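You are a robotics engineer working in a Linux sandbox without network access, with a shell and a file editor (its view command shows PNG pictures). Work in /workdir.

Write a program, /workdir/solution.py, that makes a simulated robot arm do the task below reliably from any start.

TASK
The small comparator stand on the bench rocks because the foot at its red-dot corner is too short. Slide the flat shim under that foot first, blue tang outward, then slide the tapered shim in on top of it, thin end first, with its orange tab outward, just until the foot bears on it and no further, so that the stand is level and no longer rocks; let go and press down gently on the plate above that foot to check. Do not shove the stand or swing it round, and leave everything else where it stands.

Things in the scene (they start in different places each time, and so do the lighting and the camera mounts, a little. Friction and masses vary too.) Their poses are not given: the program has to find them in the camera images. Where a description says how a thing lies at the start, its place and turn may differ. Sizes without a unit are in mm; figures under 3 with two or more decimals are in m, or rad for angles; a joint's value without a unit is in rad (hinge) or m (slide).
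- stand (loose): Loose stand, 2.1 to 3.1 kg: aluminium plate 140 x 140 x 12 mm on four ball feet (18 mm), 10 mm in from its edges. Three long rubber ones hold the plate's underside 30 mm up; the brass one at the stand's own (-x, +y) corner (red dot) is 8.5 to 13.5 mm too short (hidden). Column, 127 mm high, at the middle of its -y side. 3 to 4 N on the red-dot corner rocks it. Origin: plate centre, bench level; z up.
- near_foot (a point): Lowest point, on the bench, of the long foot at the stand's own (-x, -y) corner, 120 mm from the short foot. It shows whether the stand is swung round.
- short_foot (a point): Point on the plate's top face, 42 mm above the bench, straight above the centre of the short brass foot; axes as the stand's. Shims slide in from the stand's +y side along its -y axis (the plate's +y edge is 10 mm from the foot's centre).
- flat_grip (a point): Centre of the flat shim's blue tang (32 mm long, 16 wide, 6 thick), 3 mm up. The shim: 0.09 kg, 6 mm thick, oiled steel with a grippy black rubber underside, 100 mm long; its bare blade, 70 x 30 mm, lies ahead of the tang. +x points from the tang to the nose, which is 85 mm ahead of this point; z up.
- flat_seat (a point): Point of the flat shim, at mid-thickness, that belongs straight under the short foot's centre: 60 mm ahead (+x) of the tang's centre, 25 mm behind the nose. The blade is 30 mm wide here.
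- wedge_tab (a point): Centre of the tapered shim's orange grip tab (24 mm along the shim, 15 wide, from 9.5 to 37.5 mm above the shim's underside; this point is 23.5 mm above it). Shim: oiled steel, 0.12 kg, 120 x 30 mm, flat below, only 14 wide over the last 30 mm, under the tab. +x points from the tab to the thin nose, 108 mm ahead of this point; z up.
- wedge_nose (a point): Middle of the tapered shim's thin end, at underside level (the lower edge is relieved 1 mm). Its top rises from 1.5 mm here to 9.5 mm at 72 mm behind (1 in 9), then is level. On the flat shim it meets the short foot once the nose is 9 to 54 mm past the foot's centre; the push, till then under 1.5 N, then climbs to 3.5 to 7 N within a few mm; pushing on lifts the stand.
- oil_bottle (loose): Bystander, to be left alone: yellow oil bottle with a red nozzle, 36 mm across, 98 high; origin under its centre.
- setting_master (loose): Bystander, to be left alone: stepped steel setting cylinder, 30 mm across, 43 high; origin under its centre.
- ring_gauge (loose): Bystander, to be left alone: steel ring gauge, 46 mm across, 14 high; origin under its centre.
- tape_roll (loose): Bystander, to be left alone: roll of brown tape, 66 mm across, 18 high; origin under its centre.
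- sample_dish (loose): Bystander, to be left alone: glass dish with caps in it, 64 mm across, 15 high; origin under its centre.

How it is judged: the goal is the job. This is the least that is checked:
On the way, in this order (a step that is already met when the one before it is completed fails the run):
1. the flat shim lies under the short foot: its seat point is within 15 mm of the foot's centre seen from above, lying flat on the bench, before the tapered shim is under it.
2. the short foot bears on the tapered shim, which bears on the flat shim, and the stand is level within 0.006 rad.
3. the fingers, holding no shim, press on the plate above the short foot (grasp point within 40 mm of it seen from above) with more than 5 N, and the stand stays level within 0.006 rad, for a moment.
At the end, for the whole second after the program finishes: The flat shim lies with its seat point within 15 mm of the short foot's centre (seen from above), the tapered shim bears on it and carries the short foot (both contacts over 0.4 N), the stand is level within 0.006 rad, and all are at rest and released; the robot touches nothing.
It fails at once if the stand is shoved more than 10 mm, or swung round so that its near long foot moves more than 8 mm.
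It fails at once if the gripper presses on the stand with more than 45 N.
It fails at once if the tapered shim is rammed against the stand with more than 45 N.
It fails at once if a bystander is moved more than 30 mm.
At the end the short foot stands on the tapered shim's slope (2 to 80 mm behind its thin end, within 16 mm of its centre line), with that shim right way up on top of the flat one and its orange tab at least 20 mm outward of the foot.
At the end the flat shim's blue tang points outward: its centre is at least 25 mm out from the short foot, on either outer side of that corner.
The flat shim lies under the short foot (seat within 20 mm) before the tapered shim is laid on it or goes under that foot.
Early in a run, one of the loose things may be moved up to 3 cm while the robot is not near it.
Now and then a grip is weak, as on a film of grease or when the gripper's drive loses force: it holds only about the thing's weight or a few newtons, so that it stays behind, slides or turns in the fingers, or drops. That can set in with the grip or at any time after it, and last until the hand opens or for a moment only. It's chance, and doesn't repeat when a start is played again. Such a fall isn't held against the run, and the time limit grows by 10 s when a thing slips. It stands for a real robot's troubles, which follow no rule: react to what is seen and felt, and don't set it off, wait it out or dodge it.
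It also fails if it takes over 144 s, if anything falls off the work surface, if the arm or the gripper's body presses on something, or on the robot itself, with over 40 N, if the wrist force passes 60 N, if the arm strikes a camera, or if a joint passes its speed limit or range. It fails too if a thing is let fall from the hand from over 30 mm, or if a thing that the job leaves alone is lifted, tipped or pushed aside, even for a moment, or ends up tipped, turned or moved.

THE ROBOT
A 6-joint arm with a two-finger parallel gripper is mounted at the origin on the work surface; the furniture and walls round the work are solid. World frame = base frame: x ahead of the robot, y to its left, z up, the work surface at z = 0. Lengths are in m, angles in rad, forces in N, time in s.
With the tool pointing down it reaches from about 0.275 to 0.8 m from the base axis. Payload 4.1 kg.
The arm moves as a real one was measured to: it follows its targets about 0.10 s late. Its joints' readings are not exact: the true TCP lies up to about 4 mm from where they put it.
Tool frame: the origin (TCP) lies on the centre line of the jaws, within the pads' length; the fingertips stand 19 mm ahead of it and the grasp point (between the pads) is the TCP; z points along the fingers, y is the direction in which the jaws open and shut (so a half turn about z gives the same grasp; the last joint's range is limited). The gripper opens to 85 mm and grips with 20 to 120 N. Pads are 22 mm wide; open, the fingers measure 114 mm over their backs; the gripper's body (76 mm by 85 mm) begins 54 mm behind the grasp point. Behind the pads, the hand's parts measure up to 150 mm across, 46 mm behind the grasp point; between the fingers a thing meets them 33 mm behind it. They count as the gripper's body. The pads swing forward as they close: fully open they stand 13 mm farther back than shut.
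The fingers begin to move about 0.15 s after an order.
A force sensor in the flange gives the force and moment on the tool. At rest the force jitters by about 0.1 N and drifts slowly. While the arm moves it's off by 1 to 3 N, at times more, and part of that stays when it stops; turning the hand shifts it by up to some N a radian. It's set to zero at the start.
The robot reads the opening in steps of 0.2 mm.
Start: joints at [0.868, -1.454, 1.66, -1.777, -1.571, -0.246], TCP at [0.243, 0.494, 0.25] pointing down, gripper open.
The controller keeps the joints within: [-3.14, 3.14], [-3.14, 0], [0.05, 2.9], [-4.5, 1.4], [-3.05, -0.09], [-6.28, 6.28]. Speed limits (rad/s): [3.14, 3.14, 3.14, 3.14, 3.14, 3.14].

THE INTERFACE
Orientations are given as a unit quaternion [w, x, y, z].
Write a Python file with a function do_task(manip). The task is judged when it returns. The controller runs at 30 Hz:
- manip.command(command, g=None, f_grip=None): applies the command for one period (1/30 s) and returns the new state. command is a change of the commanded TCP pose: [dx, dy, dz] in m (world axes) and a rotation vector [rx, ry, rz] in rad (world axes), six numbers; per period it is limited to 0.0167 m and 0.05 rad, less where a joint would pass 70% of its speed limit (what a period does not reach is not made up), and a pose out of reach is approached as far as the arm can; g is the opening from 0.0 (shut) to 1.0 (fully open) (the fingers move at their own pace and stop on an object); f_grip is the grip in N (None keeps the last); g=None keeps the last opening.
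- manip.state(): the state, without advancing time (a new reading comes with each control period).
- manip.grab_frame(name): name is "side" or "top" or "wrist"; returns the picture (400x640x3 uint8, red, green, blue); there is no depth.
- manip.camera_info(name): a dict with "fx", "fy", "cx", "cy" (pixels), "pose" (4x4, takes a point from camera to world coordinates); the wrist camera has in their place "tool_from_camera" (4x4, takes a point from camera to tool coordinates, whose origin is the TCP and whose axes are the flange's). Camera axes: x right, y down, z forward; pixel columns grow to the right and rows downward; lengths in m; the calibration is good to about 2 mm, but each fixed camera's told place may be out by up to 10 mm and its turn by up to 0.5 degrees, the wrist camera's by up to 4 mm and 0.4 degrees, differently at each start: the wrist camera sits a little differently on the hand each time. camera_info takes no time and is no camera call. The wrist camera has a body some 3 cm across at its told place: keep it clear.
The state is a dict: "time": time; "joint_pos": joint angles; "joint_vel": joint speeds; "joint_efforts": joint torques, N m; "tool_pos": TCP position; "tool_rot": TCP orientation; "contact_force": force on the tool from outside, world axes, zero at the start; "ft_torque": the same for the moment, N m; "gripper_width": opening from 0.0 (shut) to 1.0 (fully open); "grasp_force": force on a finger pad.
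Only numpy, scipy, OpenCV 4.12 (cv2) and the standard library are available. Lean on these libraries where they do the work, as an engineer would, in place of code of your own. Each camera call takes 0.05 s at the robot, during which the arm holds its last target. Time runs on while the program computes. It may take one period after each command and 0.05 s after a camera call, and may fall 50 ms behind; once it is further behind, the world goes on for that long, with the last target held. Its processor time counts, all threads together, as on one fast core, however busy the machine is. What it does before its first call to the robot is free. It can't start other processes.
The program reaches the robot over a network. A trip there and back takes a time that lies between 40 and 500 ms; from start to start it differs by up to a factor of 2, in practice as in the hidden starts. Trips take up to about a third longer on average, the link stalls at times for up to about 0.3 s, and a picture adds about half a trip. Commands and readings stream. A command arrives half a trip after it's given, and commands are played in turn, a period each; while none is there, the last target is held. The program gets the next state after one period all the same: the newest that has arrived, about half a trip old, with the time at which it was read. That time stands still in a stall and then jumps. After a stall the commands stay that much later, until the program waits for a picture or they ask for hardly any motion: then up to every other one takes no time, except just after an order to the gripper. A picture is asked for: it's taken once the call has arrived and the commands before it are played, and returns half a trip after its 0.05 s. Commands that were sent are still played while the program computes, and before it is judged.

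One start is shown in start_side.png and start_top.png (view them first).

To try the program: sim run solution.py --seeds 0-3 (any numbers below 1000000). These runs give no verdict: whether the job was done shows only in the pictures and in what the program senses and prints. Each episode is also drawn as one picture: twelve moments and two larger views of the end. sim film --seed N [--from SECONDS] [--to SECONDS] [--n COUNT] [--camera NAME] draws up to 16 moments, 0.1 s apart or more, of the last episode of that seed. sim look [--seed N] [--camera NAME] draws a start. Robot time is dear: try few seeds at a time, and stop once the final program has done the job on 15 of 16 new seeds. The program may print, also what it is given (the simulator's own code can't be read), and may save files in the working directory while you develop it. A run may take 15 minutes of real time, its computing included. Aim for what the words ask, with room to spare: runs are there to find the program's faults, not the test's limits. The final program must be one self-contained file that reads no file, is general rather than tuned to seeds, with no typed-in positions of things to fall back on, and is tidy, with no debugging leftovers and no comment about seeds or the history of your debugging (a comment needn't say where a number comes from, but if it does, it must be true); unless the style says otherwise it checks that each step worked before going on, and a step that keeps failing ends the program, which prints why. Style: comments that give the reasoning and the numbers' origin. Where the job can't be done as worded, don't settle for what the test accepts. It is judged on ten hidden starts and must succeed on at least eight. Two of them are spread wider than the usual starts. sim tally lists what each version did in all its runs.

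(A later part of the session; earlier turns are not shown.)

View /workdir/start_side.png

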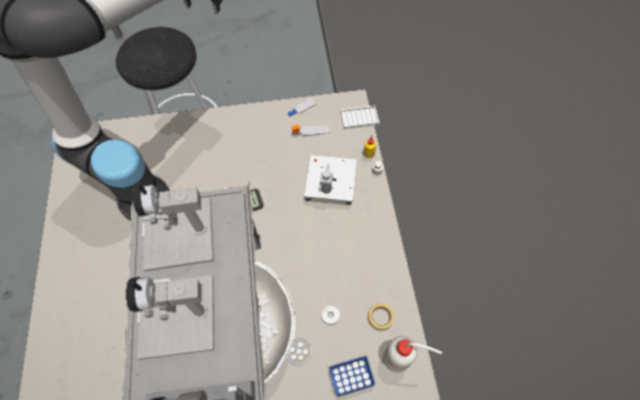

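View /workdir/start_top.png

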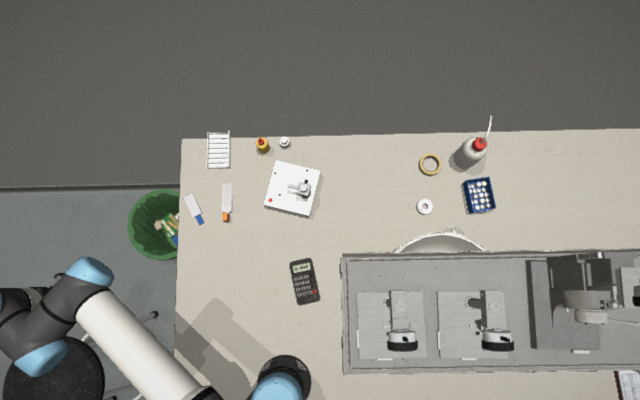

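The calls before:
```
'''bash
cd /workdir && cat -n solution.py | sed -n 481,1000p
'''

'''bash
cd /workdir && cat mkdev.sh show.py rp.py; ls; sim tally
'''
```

```text
   481	    view = View(image, info, mount)
   482	    # Inner edge of each pad's end face (85 mm apart, 13 mm back when open): its middle and front end.
   483	    middles = np.array([[0, -42.5, TIP - 13], [0, 42.5, TIP - 13]])
   484	    fronts = middles + [HALF_PAD, 0, 0]
   485	    columns, rows = [], []
   486	    for (u, v), outward in zip(np.rint(view.project(middles)).astype(int), (-1, 1)):
   487	        us = u + outward * np.arange(-22, 23)
   488	        profile = view.grey[v - 4:v + 5, us].mean(0)
   489	        dark = 1.3 * profile.min() + 6
   490	        k = int(np.argmax(profile < dark))
   491	        if k < 5:
   492	            return np.zeros(3)
   493	        edge = k - 4 + np.clip((profile[k - 4:k + 1] - profile[k + 1]) / (profile[k - 4] - profile[k + 1]), 0, 1).sum() - 0.5
   494	        columns.append(us[0] + outward * edge)
   495	        strip = view.grey[v - 50:v, us[k] + outward * np.arange(3, 7)].min(1)
   496	        rows.append(v - 50 + np.flatnonzero(strip > dark)[-1])
   497	    fit = least_squares(lambda shift: np.r_[view.project(middles - shift)[:, 0] - columns,
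   498	                                            view.project(fronts - shift)[:, 1] - rows], np.zeros(3))
   499	    shift = fit.x - [1.3, 0, 2.1]  # this estimate's mean over many mounts: the pads' edges are rounded
   500	    return shift if np.abs(shift).max() < 6 and np.abs(fit.fun).max() < 3 else np.zeros(3)
   501	
   502	
   503	def handle_rows(view, shim):
   504	    """The picture rows at which a gripped handle begins and ends between the pads, or None."""
   505	    blobs = [b for b in view.blobs(view.mask(shim.colour), 300) if abs(b.centre[0] - 350) < 45 and b.centre[1] > 200]
   506	    if not blobs:
   507	        return None
   508	    blob = max(blobs, key=lambda b: b.area)
   509	    columns, rows = blob.pixels.T
   510	    middle = [rows[columns == c] for c in int(blob.centre[0]) + np.arange(-6, 7)]
   511	    return np.mean([(r.min(), r.max()) for r in middle if len(r)], 0)
   512	
   513	
   514	# ------------------------------------------------------------------------------------- motion
   515	
   516	class Robot:
   517	    """Streams commands and keeps track of the commanded pose."""
   518	
   519	    def __init__(self, manip):
   520	        self.manip = manip
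   521	        self.state = manip.state()
   522	        self.history = [self.state]
   523	        self.sent_position, self.sent_axes = self.position(), self.axes()
   524	        self.pose = np.r_[self.sent_position, np.arctan2(self.sent_axes[1, 0], self.sent_axes[0, 0]), 0.0]
   525	        self.gap = 85.0
   526	        self.mount = np.array(manip.camera_info("wrist")["tool_from_camera"], float)
   527	        self.mount[:3, 3] *= 1000
   528	
   529	    def position(self):
   530	        return np.array(self.state["tool_pos"]) * 1000
   531	
   532	    def axes(self):
   533	        return Rotation.from_quat(self.state["tool_rot"], scalar_first=True).as_matrix()
   534	
   535	    def width(self):
   536	        return self.state["gripper_width"] * 85
   537	
   538	    def mean(self, key, count):
   539	        return np.mean([s[key] for s in self.history[-count:]], 0)
   540	
   541	    def step(self, pose):
   542	        axes = tool_axes(pose)
   543	        turn = Rotation.from_matrix(axes @ self.sent_axes.T).as_rotvec()
   544	        self.state = self.manip.command(np.r_[(pose[:3] - self.sent_position) / 1000, turn],
   545	                                        self.gap / 85, GRIP)
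   546	        self.pose, self.sent_position, self.sent_axes = pose, pose[:3], axes
   547	        self.history.append(self.state)
   548	
   549	    def hold(self, seconds):
   550	        for _ in range(round(seconds * RATE)):
   551	            self.step(self.pose)
   552	
   553	    def move(self, goal, speed=250.0):
   554	        """A straight move with a smooth start and stop; it does not wait for the arm to arrive."""
   555	        start, change = self.pose, goal - self.pose
   556	        length, turn = np.linalg.norm(change[:3]), np.linalg.norm(change[3:])
   557	        joints = 8 * np.abs(np.diff(arm_at(np.linspace(start, goal, 9)).angles, axis=0)).max(0)
   558	        # The peak speed is 1.5 times the mean. It stays below what the controller passes:
   559	        # 1.5 rad/s for the tool and 2.2 rad/s for a joint (the last one adds pan and turn).
   560	        seconds = max(length / speed, turn / 0.9, joints.max() / 1.2, (joints[0] + turn) / 1.3,
   561	                      np.sqrt(length / 300), np.sqrt(turn / 1.5), 0.1)
   562	        for s in np.linspace(0, 1, int(seconds * RATE) + 2)[1:]:
   563	            self.step(start + change * s * s * (3 - 2 * s))
   564	            if np.linalg.norm(self.mean("contact_force", 2)) > 45:  # a touch gives 20 N, turning the hand 12
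   565	                self.move_back()
   566	                raise Failure("the hand ran into something")
   567	
   568	    def move_back(self):
   569	        """Return to where the arm was a moment ago, undoing the commands still on their way."""
   570	        goal = np.r_[np.array(self.history[-6]["tool_pos"]) * 1000, self.pose[3:]]
   571	        for pose in np.linspace(self.pose, goal, 15)[1:]:
   572	            self.step(pose)
   573	
   574	    def settle(self, within=0.12):
   575	        """Wait until the readings, which come late, show the arm at its target."""
   576	        for _ in range(45):
   577	            self.step(self.pose)
   578	            if np.linalg.norm(self.position() - self.pose[:3]) < within:
   579	                return
   580	
   581	    def make_up(self):
   582	        """With the arm at rest: if a command was cut short, have the next one make up for it."""
   583	        turn = Rotation.from_matrix(self.axes() @ self.sent_axes.T).magnitude()
   584	        if np.linalg.norm(self.position() - self.sent_position) > 1 or turn > 0.006:
   585	            self.sent_position, self.sent_axes = self.position(), self.axes()
   586	
   587	    def creep(self, direction, distance, speed, lead, stop):
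   588	        """Advance until stop() holds; returns whether it did.
   589	
   590	        The target never gets more than lead ahead of the last reading, so however late the readings
   591	        come, the overshoot stays within lead and the force within about 30 N per mm of it.
   592	        """
   593	        start, direction, done = self.pose, np.asarray(direction, float), 0.0
   594	        for _ in range(int(RATE * (3 + 1.5 * distance * max(1 / speed, 0.8 / lead)))):
   595	            reached = (self.position() - start[:3]) @ direction
   596	            if stop():
   597	                return True
   598	            if reached > distance - 0.4:
   599	                break
   600	            done = max(done, min(done + speed / RATE, reached + lead, distance))
   601	            self.step(start + np.r_[direction * done, 0, 0])
   602	        return False
   603	
   604	    def zero(self):
   605	        """Come to rest and return the force reading there, which depends on how the hand is turned."""
   606	        self.settle()
   607	        self.hold(0.2)
   608	        return self.mean("contact_force", 6)
   609	
   610	    def touch_down(self, distance, force=3.5):
   611	        """Go down until something is felt; returns the TCP's height there, or None."""
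   612	        rest = self.zero()
   613	        lead = 0.7 + 0.5 * self.pose[4]  # a leaning hand is softer; either way this gives about 20 N
   614	        if self.creep([0, 0, -1], distance, 3.0, lead, lambda: (self.mean("contact_force", 2) - rest)[2] > force):
   615	            return self.position()[2] + 0.15  # the arm gives about this much under that force
   616	        return None
   617	
   618	    def slide(self, distance, speed, lead, force=7.0):
   619	        """Slide ahead; returns False, having backed off, if something is in the way."""
   620	        rest, ahead = self.mean("contact_force", 3), np.r_[unit(self.pose[3]), 0]
   621	        if self.creep(ahead, distance, speed, lead, lambda: (rest - self.mean("contact_force", 3)) @ ahead > force):
   622	            self.move_back()
   623	            return False
   624	        return True
   625	
   626	    def jaws(self, gap):
   627	        self.gap = gap
   628	        self.hold(0.45)  # the fingers start 0.15 s late and need 0.2 s
   629	
   630	    def fixed_view(self, name):
   631	        info = self.manip.camera_info(name)
   632	        pose = np.array(info["pose"], float)
   633	        pose[:3, 3] *= 1000
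   634	        return View(self.manip.grab_frame(name), info, pose)
   635	
   636	    def would_see(self, pose, points):
   637	        """Whether points would lie in the wrist picture, above the fingers, with the hand at pose."""
   638	        info = self.manip.camera_info("wrist")
   639	        local = ((points - pose[:3]) @ tool_axes(pose) - self.mount[:3, 3]) @ self.mount[:3, :3]
   640	        u, v = (local[:, :2] / local[:, 2:] * [info["fx"], info["fy"]] + [info["cx"], info["cy"]]).T
   641	        return bool(np.all((15 < u) & (u < 625) & (15 < v) & (v < 240)))
   642	
   643	    def calibrate_mount(self):
   644	        """Find where the wrist camera sits on the hand; the jaws must be fully open."""
   645	        self.mount[:3, 3] += mount_correction(self.manip.grab_frame("wrist"), self.manip.camera_info("wrist"),
   646	                                              self.mount)
   647	
   648	    def wrist_view(self):
   649	        self.hold(0.2)  # the arm's lag; the picture itself waits for the commands
   650	        image, info = self.manip.grab_frame("wrist"), self.manip.camera_info("wrist")
   651	        self.state = self.manip.state()
   652	        tool = np.eye(4)
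   653	        tool[:3, :3], tool[:3, 3] = self.axes(), self.position()
   654	        self.make_up()
   655	        return View(image, info, tool @ self.mount)
   656	
   657	
   658	# ---------------------------------------------------------------------------------------- job
   659	
   660	# Distances along the lane, outward from the foot's centre.
   661	SEAT = 61.0        # the tang's centre; 60 puts the seat point under the foot
   662	LAID = 103.0       # the tab when the wedge is let go: nose 5 mm in, 4 short of the earliest bearing
   663	DEEPEST = 46.0     # the tab 8 mm beyond the latest bearing (nose 54 mm in)
   664	PUSH_HEIGHT = 27.0  # where the fingertips push: the lower half of the tab
   665	Lane = namedtuple("Lane", "swing flat_lean wedge_lean push_lean")
   666	
   667	
   668	class Job:
   669	    def __init__(self, manip):
   670	        self.robot = Robot(manip)
   671	        self.flat = Shim("flat shim", "blue", (15, 8, 0, 6), 0.3, (15, 85), (6, 6))
   672	        self.wedge = Shim("wedge", "orange", (12, 7.5, 9.5, 37.5), 2.5, (18, 36, 108), (9.5, 9.5, 1.5))
   673	        self.stand = self.bottle = self.lane = self.overview = None
   674	        self.masters, self.clutter = [], []
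   675	        self.side_offsets = {}  # what to add to the side camera's places of the landmarks
   676	        self.felt_from = None  # the hand's pose when the bench was last felt
   677	        self.bench = 0.0  # the bench's height by the joint readings, which are off by up to 4 mm
   678	
   679	    def say(self, text):
   680	        print(f"{self.robot.state['time']:6.1f} s  {text}")
   681	
   682	    # ---- the scene
   683	
   684	    def foot(self):
   685	        return place(np.r_[FOOT, 0], self.stand)[:2]
   686	
   687	    def plate(self):
   688	        return solid(self.stand, self.stand[3], 70, 70, PLATE_TOP)
   689	
   690	    def things(self, *without):
   691	        """Solids of everything on the bench but the given shims."""
   692	        found = self.clutter + [self.plate(),  # then the column with its clamp and its rod
   693	                                solid(place(np.array([0, -45.0, 0]), self.stand), self.stand[3], 28, 20, 129),
   694	                                solid(place(np.array([0, -10.0, 0]), self.stand), self.stand[3], 8, 24, 112)]
   695	        if self.bottle is not None:  # body, cap and nozzle, 3 mm wider than they are
   696	            found += [solid(self.bottle, 0, 0, 0, 70, 21), solid(self.bottle, 0, 0, 0, 82, 14),
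   697	                      solid(self.bottle, 0, 0, 0, 100, 8)]
   698	        found += [solid(master, 0, 0, 0, 45, 19) for master in self.masters]
   699	        shims = [shim for shim in (self.flat, self.wedge) if shim not in without and shim.pose is not None]
   700	        return found + [s for shim in shims for s in shim.solids()]
   701	
   702	    def in_lane(self, distance, height=0.0, aside=0.0, swing=None):
   703	        """Pose of a shim that points at the foot with its handle at this distance from it."""
   704	        yaw = self.stand[3] - np.pi / 2 + (self.lane.swing if swing is None else swing)
   705	        spot = self.foot() - distance * unit(yaw) + aside * unit(yaw + np.pi / 2)
   706	        return np.r_[spot, self.bench + height, yaw]
   707	
   708	    def off_lane(self, shim):
   709	        """The handle's distance from the foot, how far the shim's axis misses it, and its turn."""
   710	        to_foot = self.foot() - shim.pose[:2]
   711	        return (to_foot @ unit(shim.pose[3]), abs(to_foot @ unit(shim.pose[3] + np.pi / 2)),
   712	                abs(wrap(shim.pose[3] - self.in_lane(0)[3])))
   713	
   714	    @staticmethod
   715	    def entrance(shim, swing):
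   716	        """The handle's distance from the foot at which the nose is 12 mm clear of the plate."""
   717	        return shim.nose + (26.0 if swing >= 0 else max(26.0, (22 - 15 * np.sin(swing)) / np.cos(swing)))
   718	
   719	    def pusher(self, tab, lean):
   720	        """Hand pose with the shut fingertips' front edge on the back of the tab."""
   721	        spot = np.r_[tab[:2] - self.wedge.half_length * unit(tab[3]), self.bench + PUSH_HEIGHT]
   722	        return hand_by_pad(spot, tab[3], lean, HALF_PAD)
   723	
   724	    def survey(self):
   725	        """Find everything roughly with the top camera, then better with the wrist camera."""
   726	        top = self.robot.fixed_view("top")
   727	        dot = find_dot(top)
   728	        if dot is None:
   729	            raise Failure("the top camera does not show the red dot")
   730	        for shim in (self.flat, self.wedge):
   731	            seen = find_shim(top, shim, 0.0)
   732	            shim.pose = None if seen is None else seen.pose
   733	        shims = [shim for shim in (self.flat, self.wedge) if shim.pose is not None]
   734	        self.bottle = find_bottle(top)
   735	        self.robot.calibrate_mount()
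   736	        # From 360 mm up, well over column and riser, the wrist camera covers the work area.
   737	        middle = np.mean([dot[:2], dot[:2]] + [shim.pose[:2] for shim in shims], 0)
   738	        self.overview = np.r_[np.clip(middle[0], dot[0] - 70, dot[0] + 10), middle[1] - 20, 360, 0, 10 * DEG]
< truncated lines 259-288 >
...lf.landmarks_from_side().items()}
   769	        work = np.array([self.foot(), self.flat.pose[:2], self.wedge.pose[:2]])
   770	        spots = grid(work.min(0) - 160, work.max(0) + 250, 4.0)
   771	        self.note_master(top, spots, 0.05)
   772	        if not self.masters:
   773	            self.note_master(view, spots, 0.05)
   774	        self.clutter = find_clutter(top, spots, self.things() + FURNITURE)
   775	
   776	    def search(self, shim):
   777	        """Look over the whole work area for a shim that is not where it was thought to be."""
   778	        self.robot.gap = 85.0
   779	        for dx, dy in ((0, 0), (-110, 110), (60, 110)):  # the fingers hide part of each picture
   780	            self.travel(self.overview + [dx, dy, 0, 0, 0])
   781	            seen = find_shim(self.robot.wrist_view(), shim, self.bench)
   782	            if seen is not None:
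   783	                shim.pose = seen.pose
   784	                return
   785	        raise Failure(f"cannot find the {shim.name}")
   786	
   787	    def landmarks(self):
   788	        """Where the red dot, the wedge's tab and the bottle are thought to be."""
   789	        spots = {"stand": place(np.r_[MARKS[0], 0], self.stand), "wedge": self.wedge.pose, "bottle": self.bottle}
   790	        return {name: spot[:2].copy() for name, spot in spots.items() if spot is not None}
   791	
   792	    def landmarks_from_side(self):
   793	        """Those of them that the side camera shows, which the arm seldom blocks."""
   794	        view, known = self.robot.fixed_view("side"), self.landmarks()
   795	        seen = [("stand", find_dot(view)), ("bottle", find_bottle(view, self.bottle))]
   796	        seen += [("wedge", centre) for _, centre in handle_blobs(view, self.wedge, 0.0)]
   797	        return {name: spot[:2] for name, spot in seen
   798	                if name in known and spot is not None and np.linalg.norm(spot[:2] - known[name]) < 60}
   799	
   800	    def scene_changed(self):
   801	        """Once, before the first shim is carried: has a thing been moved since the survey?"""
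   802	        if not self.side_offsets:
   803	            return False
   804	        offsets, known, changed = self.side_offsets, self.landmarks(), False
   805	        self.side_offsets = {}
   806	        for name, spot in self.landmarks_from_side().items():
   807	            if name in offsets and np.linalg.norm(shift := spot + offsets[name] - known[name]) > 8:
   808	                self.say(f"the {name} has been moved by {np.linalg.norm(shift):.0f} mm")
   809	                {"stand": self.stand, "wedge": self.wedge.pose, "bottle": self.bottle}[name][:2] += shift
   810	                changed = True
   811	        return changed
   812	
   813	    def note_master(self, view, spots, contrast):
   814	        """Keep clear of every place where the master shows, since a glint could pass for it."""
   815	        column = view.at_height(view.project(place(np.array([0, -45.0, 115]), self.stand)), 43.0)
   816	        seen = find_master(view, spots, self.things() + FURNITURE + [solid(column, 0, 0, 0, 43, 25)], contrast)
   817	        if seen is not None:
   818	            self.masters.append(seen)
   819	
   820	    def note_scene(self, view, shims):
   821	        """Take from a picture whatever it shows well: any loose thing may have been moved."""
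   822	        stand, bottle = find_stand(view, self.bench), find_bottle(view, self.bottle)
   823	        if stand is not None:
   824	            self.stand = stand
   825	        if bottle is not None:
   826	            self.bottle = bottle
   827	        for shim in shims:
   828	            seen = find_shim(view, shim, self.bench, 60, self.plate())
   829	            if seen is not None and seen.unhidden and seen.error < 0.8 and \
   830	                    abs(wrap(seen.pose[3] - shim.pose[3])) < 45 * DEG:  # a blade out of view could point anywhere
   831	                shim.pose = seen.pose
   832	        if len(self.masters) == 1:
   833	            self.note_master(view, grid(self.masters[0] - 36, self.masters[0] + 37, 4.0), 0.15)
   834	
   835	    def viewpoint(self, shim, lean, with_stand):
   836	        """A roomy hand pose back along the fingers from a shim, as near as can be to the wanted lean."""
   837	        options = [(b, back) for b in LEANS for back in (90, 115, 140, 170, 210)]
   838	        grips = np.array([shim.grip(shim.pose, b) for b, _ in options])
   839	        backs = np.array([back for _, back in options])
   840	        spots = grips - np.c_[backs[:, None] * tool_axes(grips)[..., 2], np.zeros((len(grips), 2))]
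   841	        scores = np.minimum(clearance(spots, JAW_GAP, self.things()), ROOM) - 4 * np.abs(grips[:, 4] - lean) - backs / 50
   842	        if with_stand:
   843	            marks = place(np.c_[MARKS[:3], np.full(3, PLATE_TOP)], self.stand)
   844	            scores += 6 * np.array([self.robot.would_see(spot, marks) for spot in spots])
   845	        return spots[scores.argmax()]
   846	
   847	    def look_at(self, shim, z, lean, with_stand=False):
   848	        """Measure a shim whose underside is at height z, and the stand if it shows."""
   849	        for attempt in range(4):
   850	            self.robot.gap = JAW_GAP
   851	            self.travel(self.viewpoint(shim, lean, with_stand))
   852	            view = self.robot.wrist_view()
   853	            self.note_scene(view, [self.wedge] if shim is self.flat else [])
   854	            seen = find_shim(view, shim, z, 150, self.plate())
   855	            if seen is None:
   856	                self.search(shim)
   857	                z = self.bench
   858	                continue
   859	            change = seen.pose - shim.pose
   860	            expected = np.linalg.norm(change[:2]) < 15 and abs(wrap(change[3])) < 15 * DEG
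   861	            shim.pose = seen.pose
   862	            # If it is not where it was thought to be, some of it may be out of view: look again.
   863	            if expected or (seen.unhidden and seen.error < 0.6 and abs(wrap(change[3])) < 15 * DEG):
   864	                return
   865	        raise Failure(f"cannot make out how the {shim.name} lies")
   866	
   867	    # ---- planning
   868	
   869	    def choose_lane(self):
   870	        """Take the stand's +y side if there is room, or else swing round the corner as little as will do."""
   871	        things, all_but_flat = self.things(self.flat, self.wedge), self.things(self.flat)
   872	        best, best_score = None, -np.inf
   873	        for swing in sorted(np.arange(-48, 91, 8) * DEG, key=abs):
   874	            handicap = 5 * abs(swing)  # worth 5 mm of room per radian
   875	            if ROOM - handicap < best_score:
   876	                break
   877	            rooms, leans = [], []
   878	            for shim, inner, height, others in ((self.flat, SEAT, 0, all_but_flat), (self.wedge, LAID, 6, things)):
   879	                spots = [self.in_lane(d, height, swing=swing) for d in np.linspace(inner, self.entrance(shim, swing), 3)]
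   880	                blade = distances(np.array([place(shim.outline, s) for s in spots]),
   881	                                  [s for s in others if s != self.plate()]).min() - 3
   882	                room, lean = self.least_lean(lambda b: [shim.grip(s, b) for s in spots], JAW_GAP, others)
   883	                rooms += [room, blade]
   884	                leans.append(lean)
   885	            tabs = [self.in_lane(d, swing=swing) for d in np.linspace(DEEPEST, LAID + 8, 4)]
   886	            # With 20 degrees of lean only the fingertips' edge meets the tab.
   887	            room, lean = self.least_lean(lambda b: [self.pusher(t, b) for t in tabs], 0, things, LEANS[2:])
   888	            score = min(rooms + [room, ROOM]) - handicap - 4 * leans[0]
   889	            if score > best_score:
   890	                best, best_score, least = Lane(swing, *leans, lean), score, min(rooms + [room])
   891	        if least < -6:  # the margins of the model are used up
   892	            raise Failure("no lane to the short foot is free")
   893	        self.lane = best
   894	        self.say("lane swung %.0f deg, leans %.0f, %.0f and %.0f deg, room %.0f mm" % (*np.array(best) / DEG, least))
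   895	
   896	    @staticmethod
   897	    def least_lean(poses_for, gap, things, leans=LEANS):
   898	        """(room, lean) for the smallest lean with ample room, or else for the roomiest."""
   899	        poses = np.array([poses_for(lean) for lean in leans])
   900	        room = clearance(poses.reshape(-1, 5), gap, things).reshape(len(leans), -1).min(1)
   901	        k = (np.minimum(room, ROOM) - leans).argmax()
   902	        return room[k], leans[k]
   903	
   904	    def grip_room(self, shim, poses, lean):
   905	        """Room for the hand at, and 40 mm above, its grip on the shim at each of the poses."""
   906	        grips = np.array([shim.grip(pose, lean) for pose in poses])
   907	        things = self.things(shim) if shim is self.flat else self.things(shim, self.flat)
   908	        return np.minimum(clearance(grips, JAW_GAP, things), clearance(raised(grips, 40), JAW_GAP, things))
   909	
   910	    def choose_rest(self, shim, next_lean):
   911	        """A free spot in or by the lane to put a shim down on, and the lean to carry it there with."""
   912	        start = self.entrance(shim, self.lane.swing)
   913	        options = [(extra, aside) for extra in (0, 25, 50, 75, 100, 130) for aside in (0, -45, 45, -90, 90)]
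   914	        spots = np.array([self.in_lane(start + extra, aside=aside) for extra, aside in options])
   915	        outlines = np.array([place(shim.outline, spot) for spot in spots])
   916	        room = np.min([distances(outlines * [1, 1, 0], self.things(shim)).min(1) - 3,
   917	                       BENCH_BACK - outlines[..., 0].max(1), BENCH_LEFT - outlines[..., 1].max(1),
   918	                       self.grip_room(shim, spots, next_lean), np.full(len(spots), ROOM)], 0)
   919	        detour = np.array([extra + 2 * abs(aside) for extra, aside in options])
   920	        best, best_score = None, -np.inf
   921	        for lean in LEANS[:6]:
   922	            both = self.grip_room(shim, np.vstack([shim.pose, spots]), lean)
   923	            scores = np.minimum(room, np.minimum(both[1:], both[0])) - detour / 60 - 3 * lean
   924	            if scores.max() > best_score:
   925	                best, best_score = (spots[scores.argmax()], lean), scores.max()
   926	        if best_score < -12:
   927	            raise Failure(f"no room to move the {shim.name}")
   928	        return best
   929	
   930	    def travel(self, goal, shim=None):
   931	        """Go to a pose by the lowest free way. With a shim, stop short of the way's last, downward leg."""
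   932	        robot, start = self.robot, self.robot.pose
   933	        things = self.things(shim)
   934	        load = None if shim is None else shim.held(start[4])
   935	        gap = max(robot.gap, robot.width())
   936	        start_room, goal_room = clearance(np.array([start, goal]), gap, things, load)
   937	        best, best_spare = None, -np.inf
   938	        for route in self.routes(start, goal, shim is None):
   939	            poses = sweep([start] + route)
   940	            # Where an end of the way is tight, the room only has to grow with the distance from it.
   941	            wanted = np.min([np.full(len(poses), ROOM - 3), start_room - 1 + span(poses - start) / 25,
   942	                             goal_room - 1 + span(poses - goal) / 25], 0)
   943	            spare = (clearance(poses, gap, things, load) - wanted).min()
   944	            if spare > best_spare:
   945	                best, best_spare = route, spare
   946	            if spare >= 0:
   947	                break
   948	        if best_spare < -ROOM:
   949	            raise Failure("no free way for the arm")
   950	        for pose in best if shim is None else best[:-1]:
   951	            if span(pose - robot.pose) > 0.01:
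   952	                robot.move(pose, 250.0 if shim is None else 150.0)
   953	
   954	    @staticmethod
   955	    def routes(start, goal, empty_handed):
   956	        """Lists of waypoints from start to goal, the low and direct ones first."""
   957	        if empty_handed:
   958	            yield [goal]
   959	        detours = [(-50, 0), (50, 0), (0, -50), (0, 50), (-100, 0), (-100, 70), (-100, -70)]
   960	        for height in (0, 30, 60, 100, 150):
   961	            level = max(start[2], goal[2]) + height
   962	            a, b = np.r_[start[:2], level, start[3:]], np.r_[goal[:2], level, goal[3:]]
   963	            yield [a, b, goal]
   964	            yield [a, np.r_[a[:3], b[3:]], b, goal]
   965	            yield [a, np.r_[b[:3], a[3:]], b, goal]
   966	            for dx, dy in detours[:2] if empty_handed else detours:
   967	                yield [a, (a + b) / 2 + [dx, dy, 0, 0, 0], b, goal]
   968	            if height == 0 and not empty_handed:  # back out, go round, and come in again
   969	                for back in (50, 100, 150):
   970	                    for dx, dy in [(0, 0)] + detours:
   971	                        out = advanced(a, -back)
   972	                        yield [a, out, b + [dx, dy, 0, 0, 0], b, goal]
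   973	                        yield [a, out, np.r_[b[:2] + [dx, dy], level, a[3:]], b, goal]
   974	
   975	    # ---- handling a shim
   976	
   977	    def take(self, shim, lean):
   978	        """Grip a shim where it was last seen. Returns how its handle sits in the picture, or None."""
   979	        robot, grip = self.robot, shim.grip(shim.pose, lean)
   980	        robot.gap = JAW_GAP
   981	        self.travel(raised(grip, 40))
   982	        if shim is self.flat:
   983	            # The tang is 6 mm thick and the height is known to 4, so feel for the bench. That is met
   984	            # 0.8 mm below the grip, and 0.7 more since the pads swing forward as they close.
   985	            below = 0.8 + 0.7 * np.cos(lean)
   986	            robot.move(raised(grip, self.height_doubt(grip, self.felt_from) - below), 80.0)
   987	            height = robot.touch_down(14)
   988	            if height is None:
   989	                raise Failure("cannot feel the bench beside the tang")
   990	            self.bench = shim.pose[2] = shim.pose[2] + height + below - grip[2]
   991	            grip = self.felt_from = shim.grip(shim.pose, lean)
   992	        robot.move(grip, 80.0)
   993	        if self.scene_changed():
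   994	            robot.move(raised(grip, 35), 100.0)
   995	            self.choose_lane()
   996	            return None
   997	        robot.jaws(0.0)
   998	        rows = handle_rows(robot.wrist_view(), shim)
   999	        if rows is None or not self.holding(shim):
  1000	            self.say(f"no firm grip on the {shim.name}: {robot.width():.1f} mm, {robot.state['grasp_force']:.0f} N")
```

```text
#!/bin/bash
# development copy: the solution plus a recorder
cp solution.py dev.py
cat >> dev.py <<'P'

import pickle, traceback, os, time as _t
_do = do_task
class _Rec:
    def __init__(s, m): s.m=m; s.fr=[]; s.log=[]; s.marks=[]
    def state(s): return s.m.state()
    def camera_info(s,n): return s.m.camera_info(n)
    def command(s,c,g=None,f=None):
        st=s.m.command(c,g,f); s.log.append((np.array(c),g,f,st)); return st
    def grab_frame(s,n):
        im=s.m.grab_frame(n); j=s.job
        s.fr.append((n,im,s.m.state(),dict(pose=j.robot.pose.copy(),bench=j.bench,stand=None if j.stand is None else j.stand.copy(),flat=None if j.flat.pose is None else j.flat.pose.copy(),wedge=None if j.wedge.pose is None else j.wedge.pose.copy(),i=len(s.log)))); return im
def do_task(manip):
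    r=_Rec(manip); job=r.job=Job(r); say=job.say
    def say2(t): r.marks.append((len(r.log),t)); say(t)
    job.say=say2
    try: job.run()
    except Failure as e: job.say(f"giving up: {e}")
    except Exception: traceback.print_exc(); print(traceback.format_exc())
    finally:
        info={n:manip.camera_info(n) for n in('top','side','wrist')}
        name='d/r_%d.pkl'%(len([f for f in os.listdir('d') if f.startswith('r_')])*1000+int(abs(info['top']['pose'][0][3])*1e6)%1000)
        print(name,'mount',np.round(job.robot.mount[:3,3]-np.array(info['wrist']['tool_from_camera'])[:3,3]*1000,1),'bench %.1f'%job.bench,'stand',np.round(job.stand,2) if job.stand is not None else None)
        pickle.dump((info,r.fr,r.log,r.marks,job.robot.mount),open(name,'wb'))
P
import pickle,sys,numpy as np,cv2
np.set_printoptions(precision=2,suppress=True,linewidth=200)
info,fr,log,marks,mount=pickle.load(open(sys.argv[1],'rb'))
ims=[cv2.putText(cv2.convertScaleAbs(f[1],alpha=1.3),'%d %.1f'%(i,f[2]['time']),(5,20),0,.7,(255,255,0),2) for i,f in enumerate(fr)]
if len(sys.argv)>2: ims=[ims[int(i)] for i in sys.argv[2].split(',')]
while len(ims)%3: ims.append(ims[0]*0)
cv2.imwrite('m.png',np.vstack([np.hstack(ims[i:i+3]) for i in range(0,len(ims),3)])[:,:,::-1])
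# replay the shim finder on every recorded look
from off import *
import sys
for fn in sys.argv[1:]:
    inf,fr,log,marks,mount=pickle.load(open(fn,'rb'))
    for i,f in enumerate(fr):
        d=f[3]
        if f[0]!='wrist' or d['stand'] is None or f[2]['gripper_width']<.3: continue
        v=wv(inf,f,mount[:3,3]-mm(inf['wrist']['tool_from_camera'])[:3,3]);o=[]
        for sh,k in((flat,'flat'),(wedge,'wedge')):
            sh.pose=d[k];r=S.find_shim(v,sh,d[k][2],150,S.solid(d['stand'],d['stand'][3],70,70,42))
            if r: o.append('%s d=%s dyaw %.1f e %.2f %s'%(k,(r.pose-d[k])[:2].round(1),S.wrap(r.pose[3]-d[k][3])/S.DEG,r.error,r.unhidden))
        print(fn[4:9],i,' | '.join(o))
d
dev.py
exp.py
kin.py
land.py
lg.py
m.png
m2.png
mkdev.sh
mock.py
mock2.py
o2.py
o3.py
o4.py
o5.py
o6.py
off.py
pics
pl.py
plan.py
probe.py
probe2.py
probe3.py
rp.py
show.py
solution.py
start_side.png
start_top.png
surv.py
tri.py
tri2.py
w.txt
version 1, probe.py: 1 runs, on seeds 0; peak wrist force 1 N, highest fall 0 mm, largest shift of a thing to be left alone 0 mm
version 2, probe2.py: 1 runs, on seeds 0; peak wrist force 1 N, highest fall 0 mm, largest shift of a thing to be left alone 0 mm
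version 3, probe3.py: 1 runs, on seeds 1; peak wrist force 21 N, highest fall 0 mm, largest shift of a thing to be left alone 0 mm
version 4, dev.py: 1 runs, on seeds 0; peak wrist force 26 N, highest fall 0 mm, largest shift of a thing to be left alone 0 mm
version 5, dev.py: 1 runs, on seeds 0; peak wrist force 24 N, highest fall 0 mm, largest shift of a thing to be left alone 1 mm
version 6, exp.py: 1 runs, on seeds 2; peak wrist force 37 N, highest fall 0 mm, largest shift of a thing to be left alone 4 mm
version 7, exp.py: 10 runs, on seeds 14,20,23,25,32,42,44,52,54,56; peak wrist force 2 N, highest fall 0 mm, largest shift of a thing to be left alone 0 mm
version 8, dev.py: 4 runs, on seeds 12,14,31,58; peak wrist force 60 N, highest fall 0 mm, largest shift of a thing to be left alone 1 mm
version 9, dev.py: 4 runs, on seeds 7,12,14,27; peak wrist force 31 N, highest fall 1 mm, largest shift of a thing to be left alone 1 mm
version 10, exp.py: 1 runs, on seeds 27; peak wrist force 31 N, highest fall 0 mm, largest shift of a thing to be left alone 0 mm
version 11, dev.py: 6 runs, on seeds 100-105; peak wrist force 23 N, highest fall 6 mm, largest shift of a thing to be left alone 0 mm
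The program as it stands hasn't run.
```

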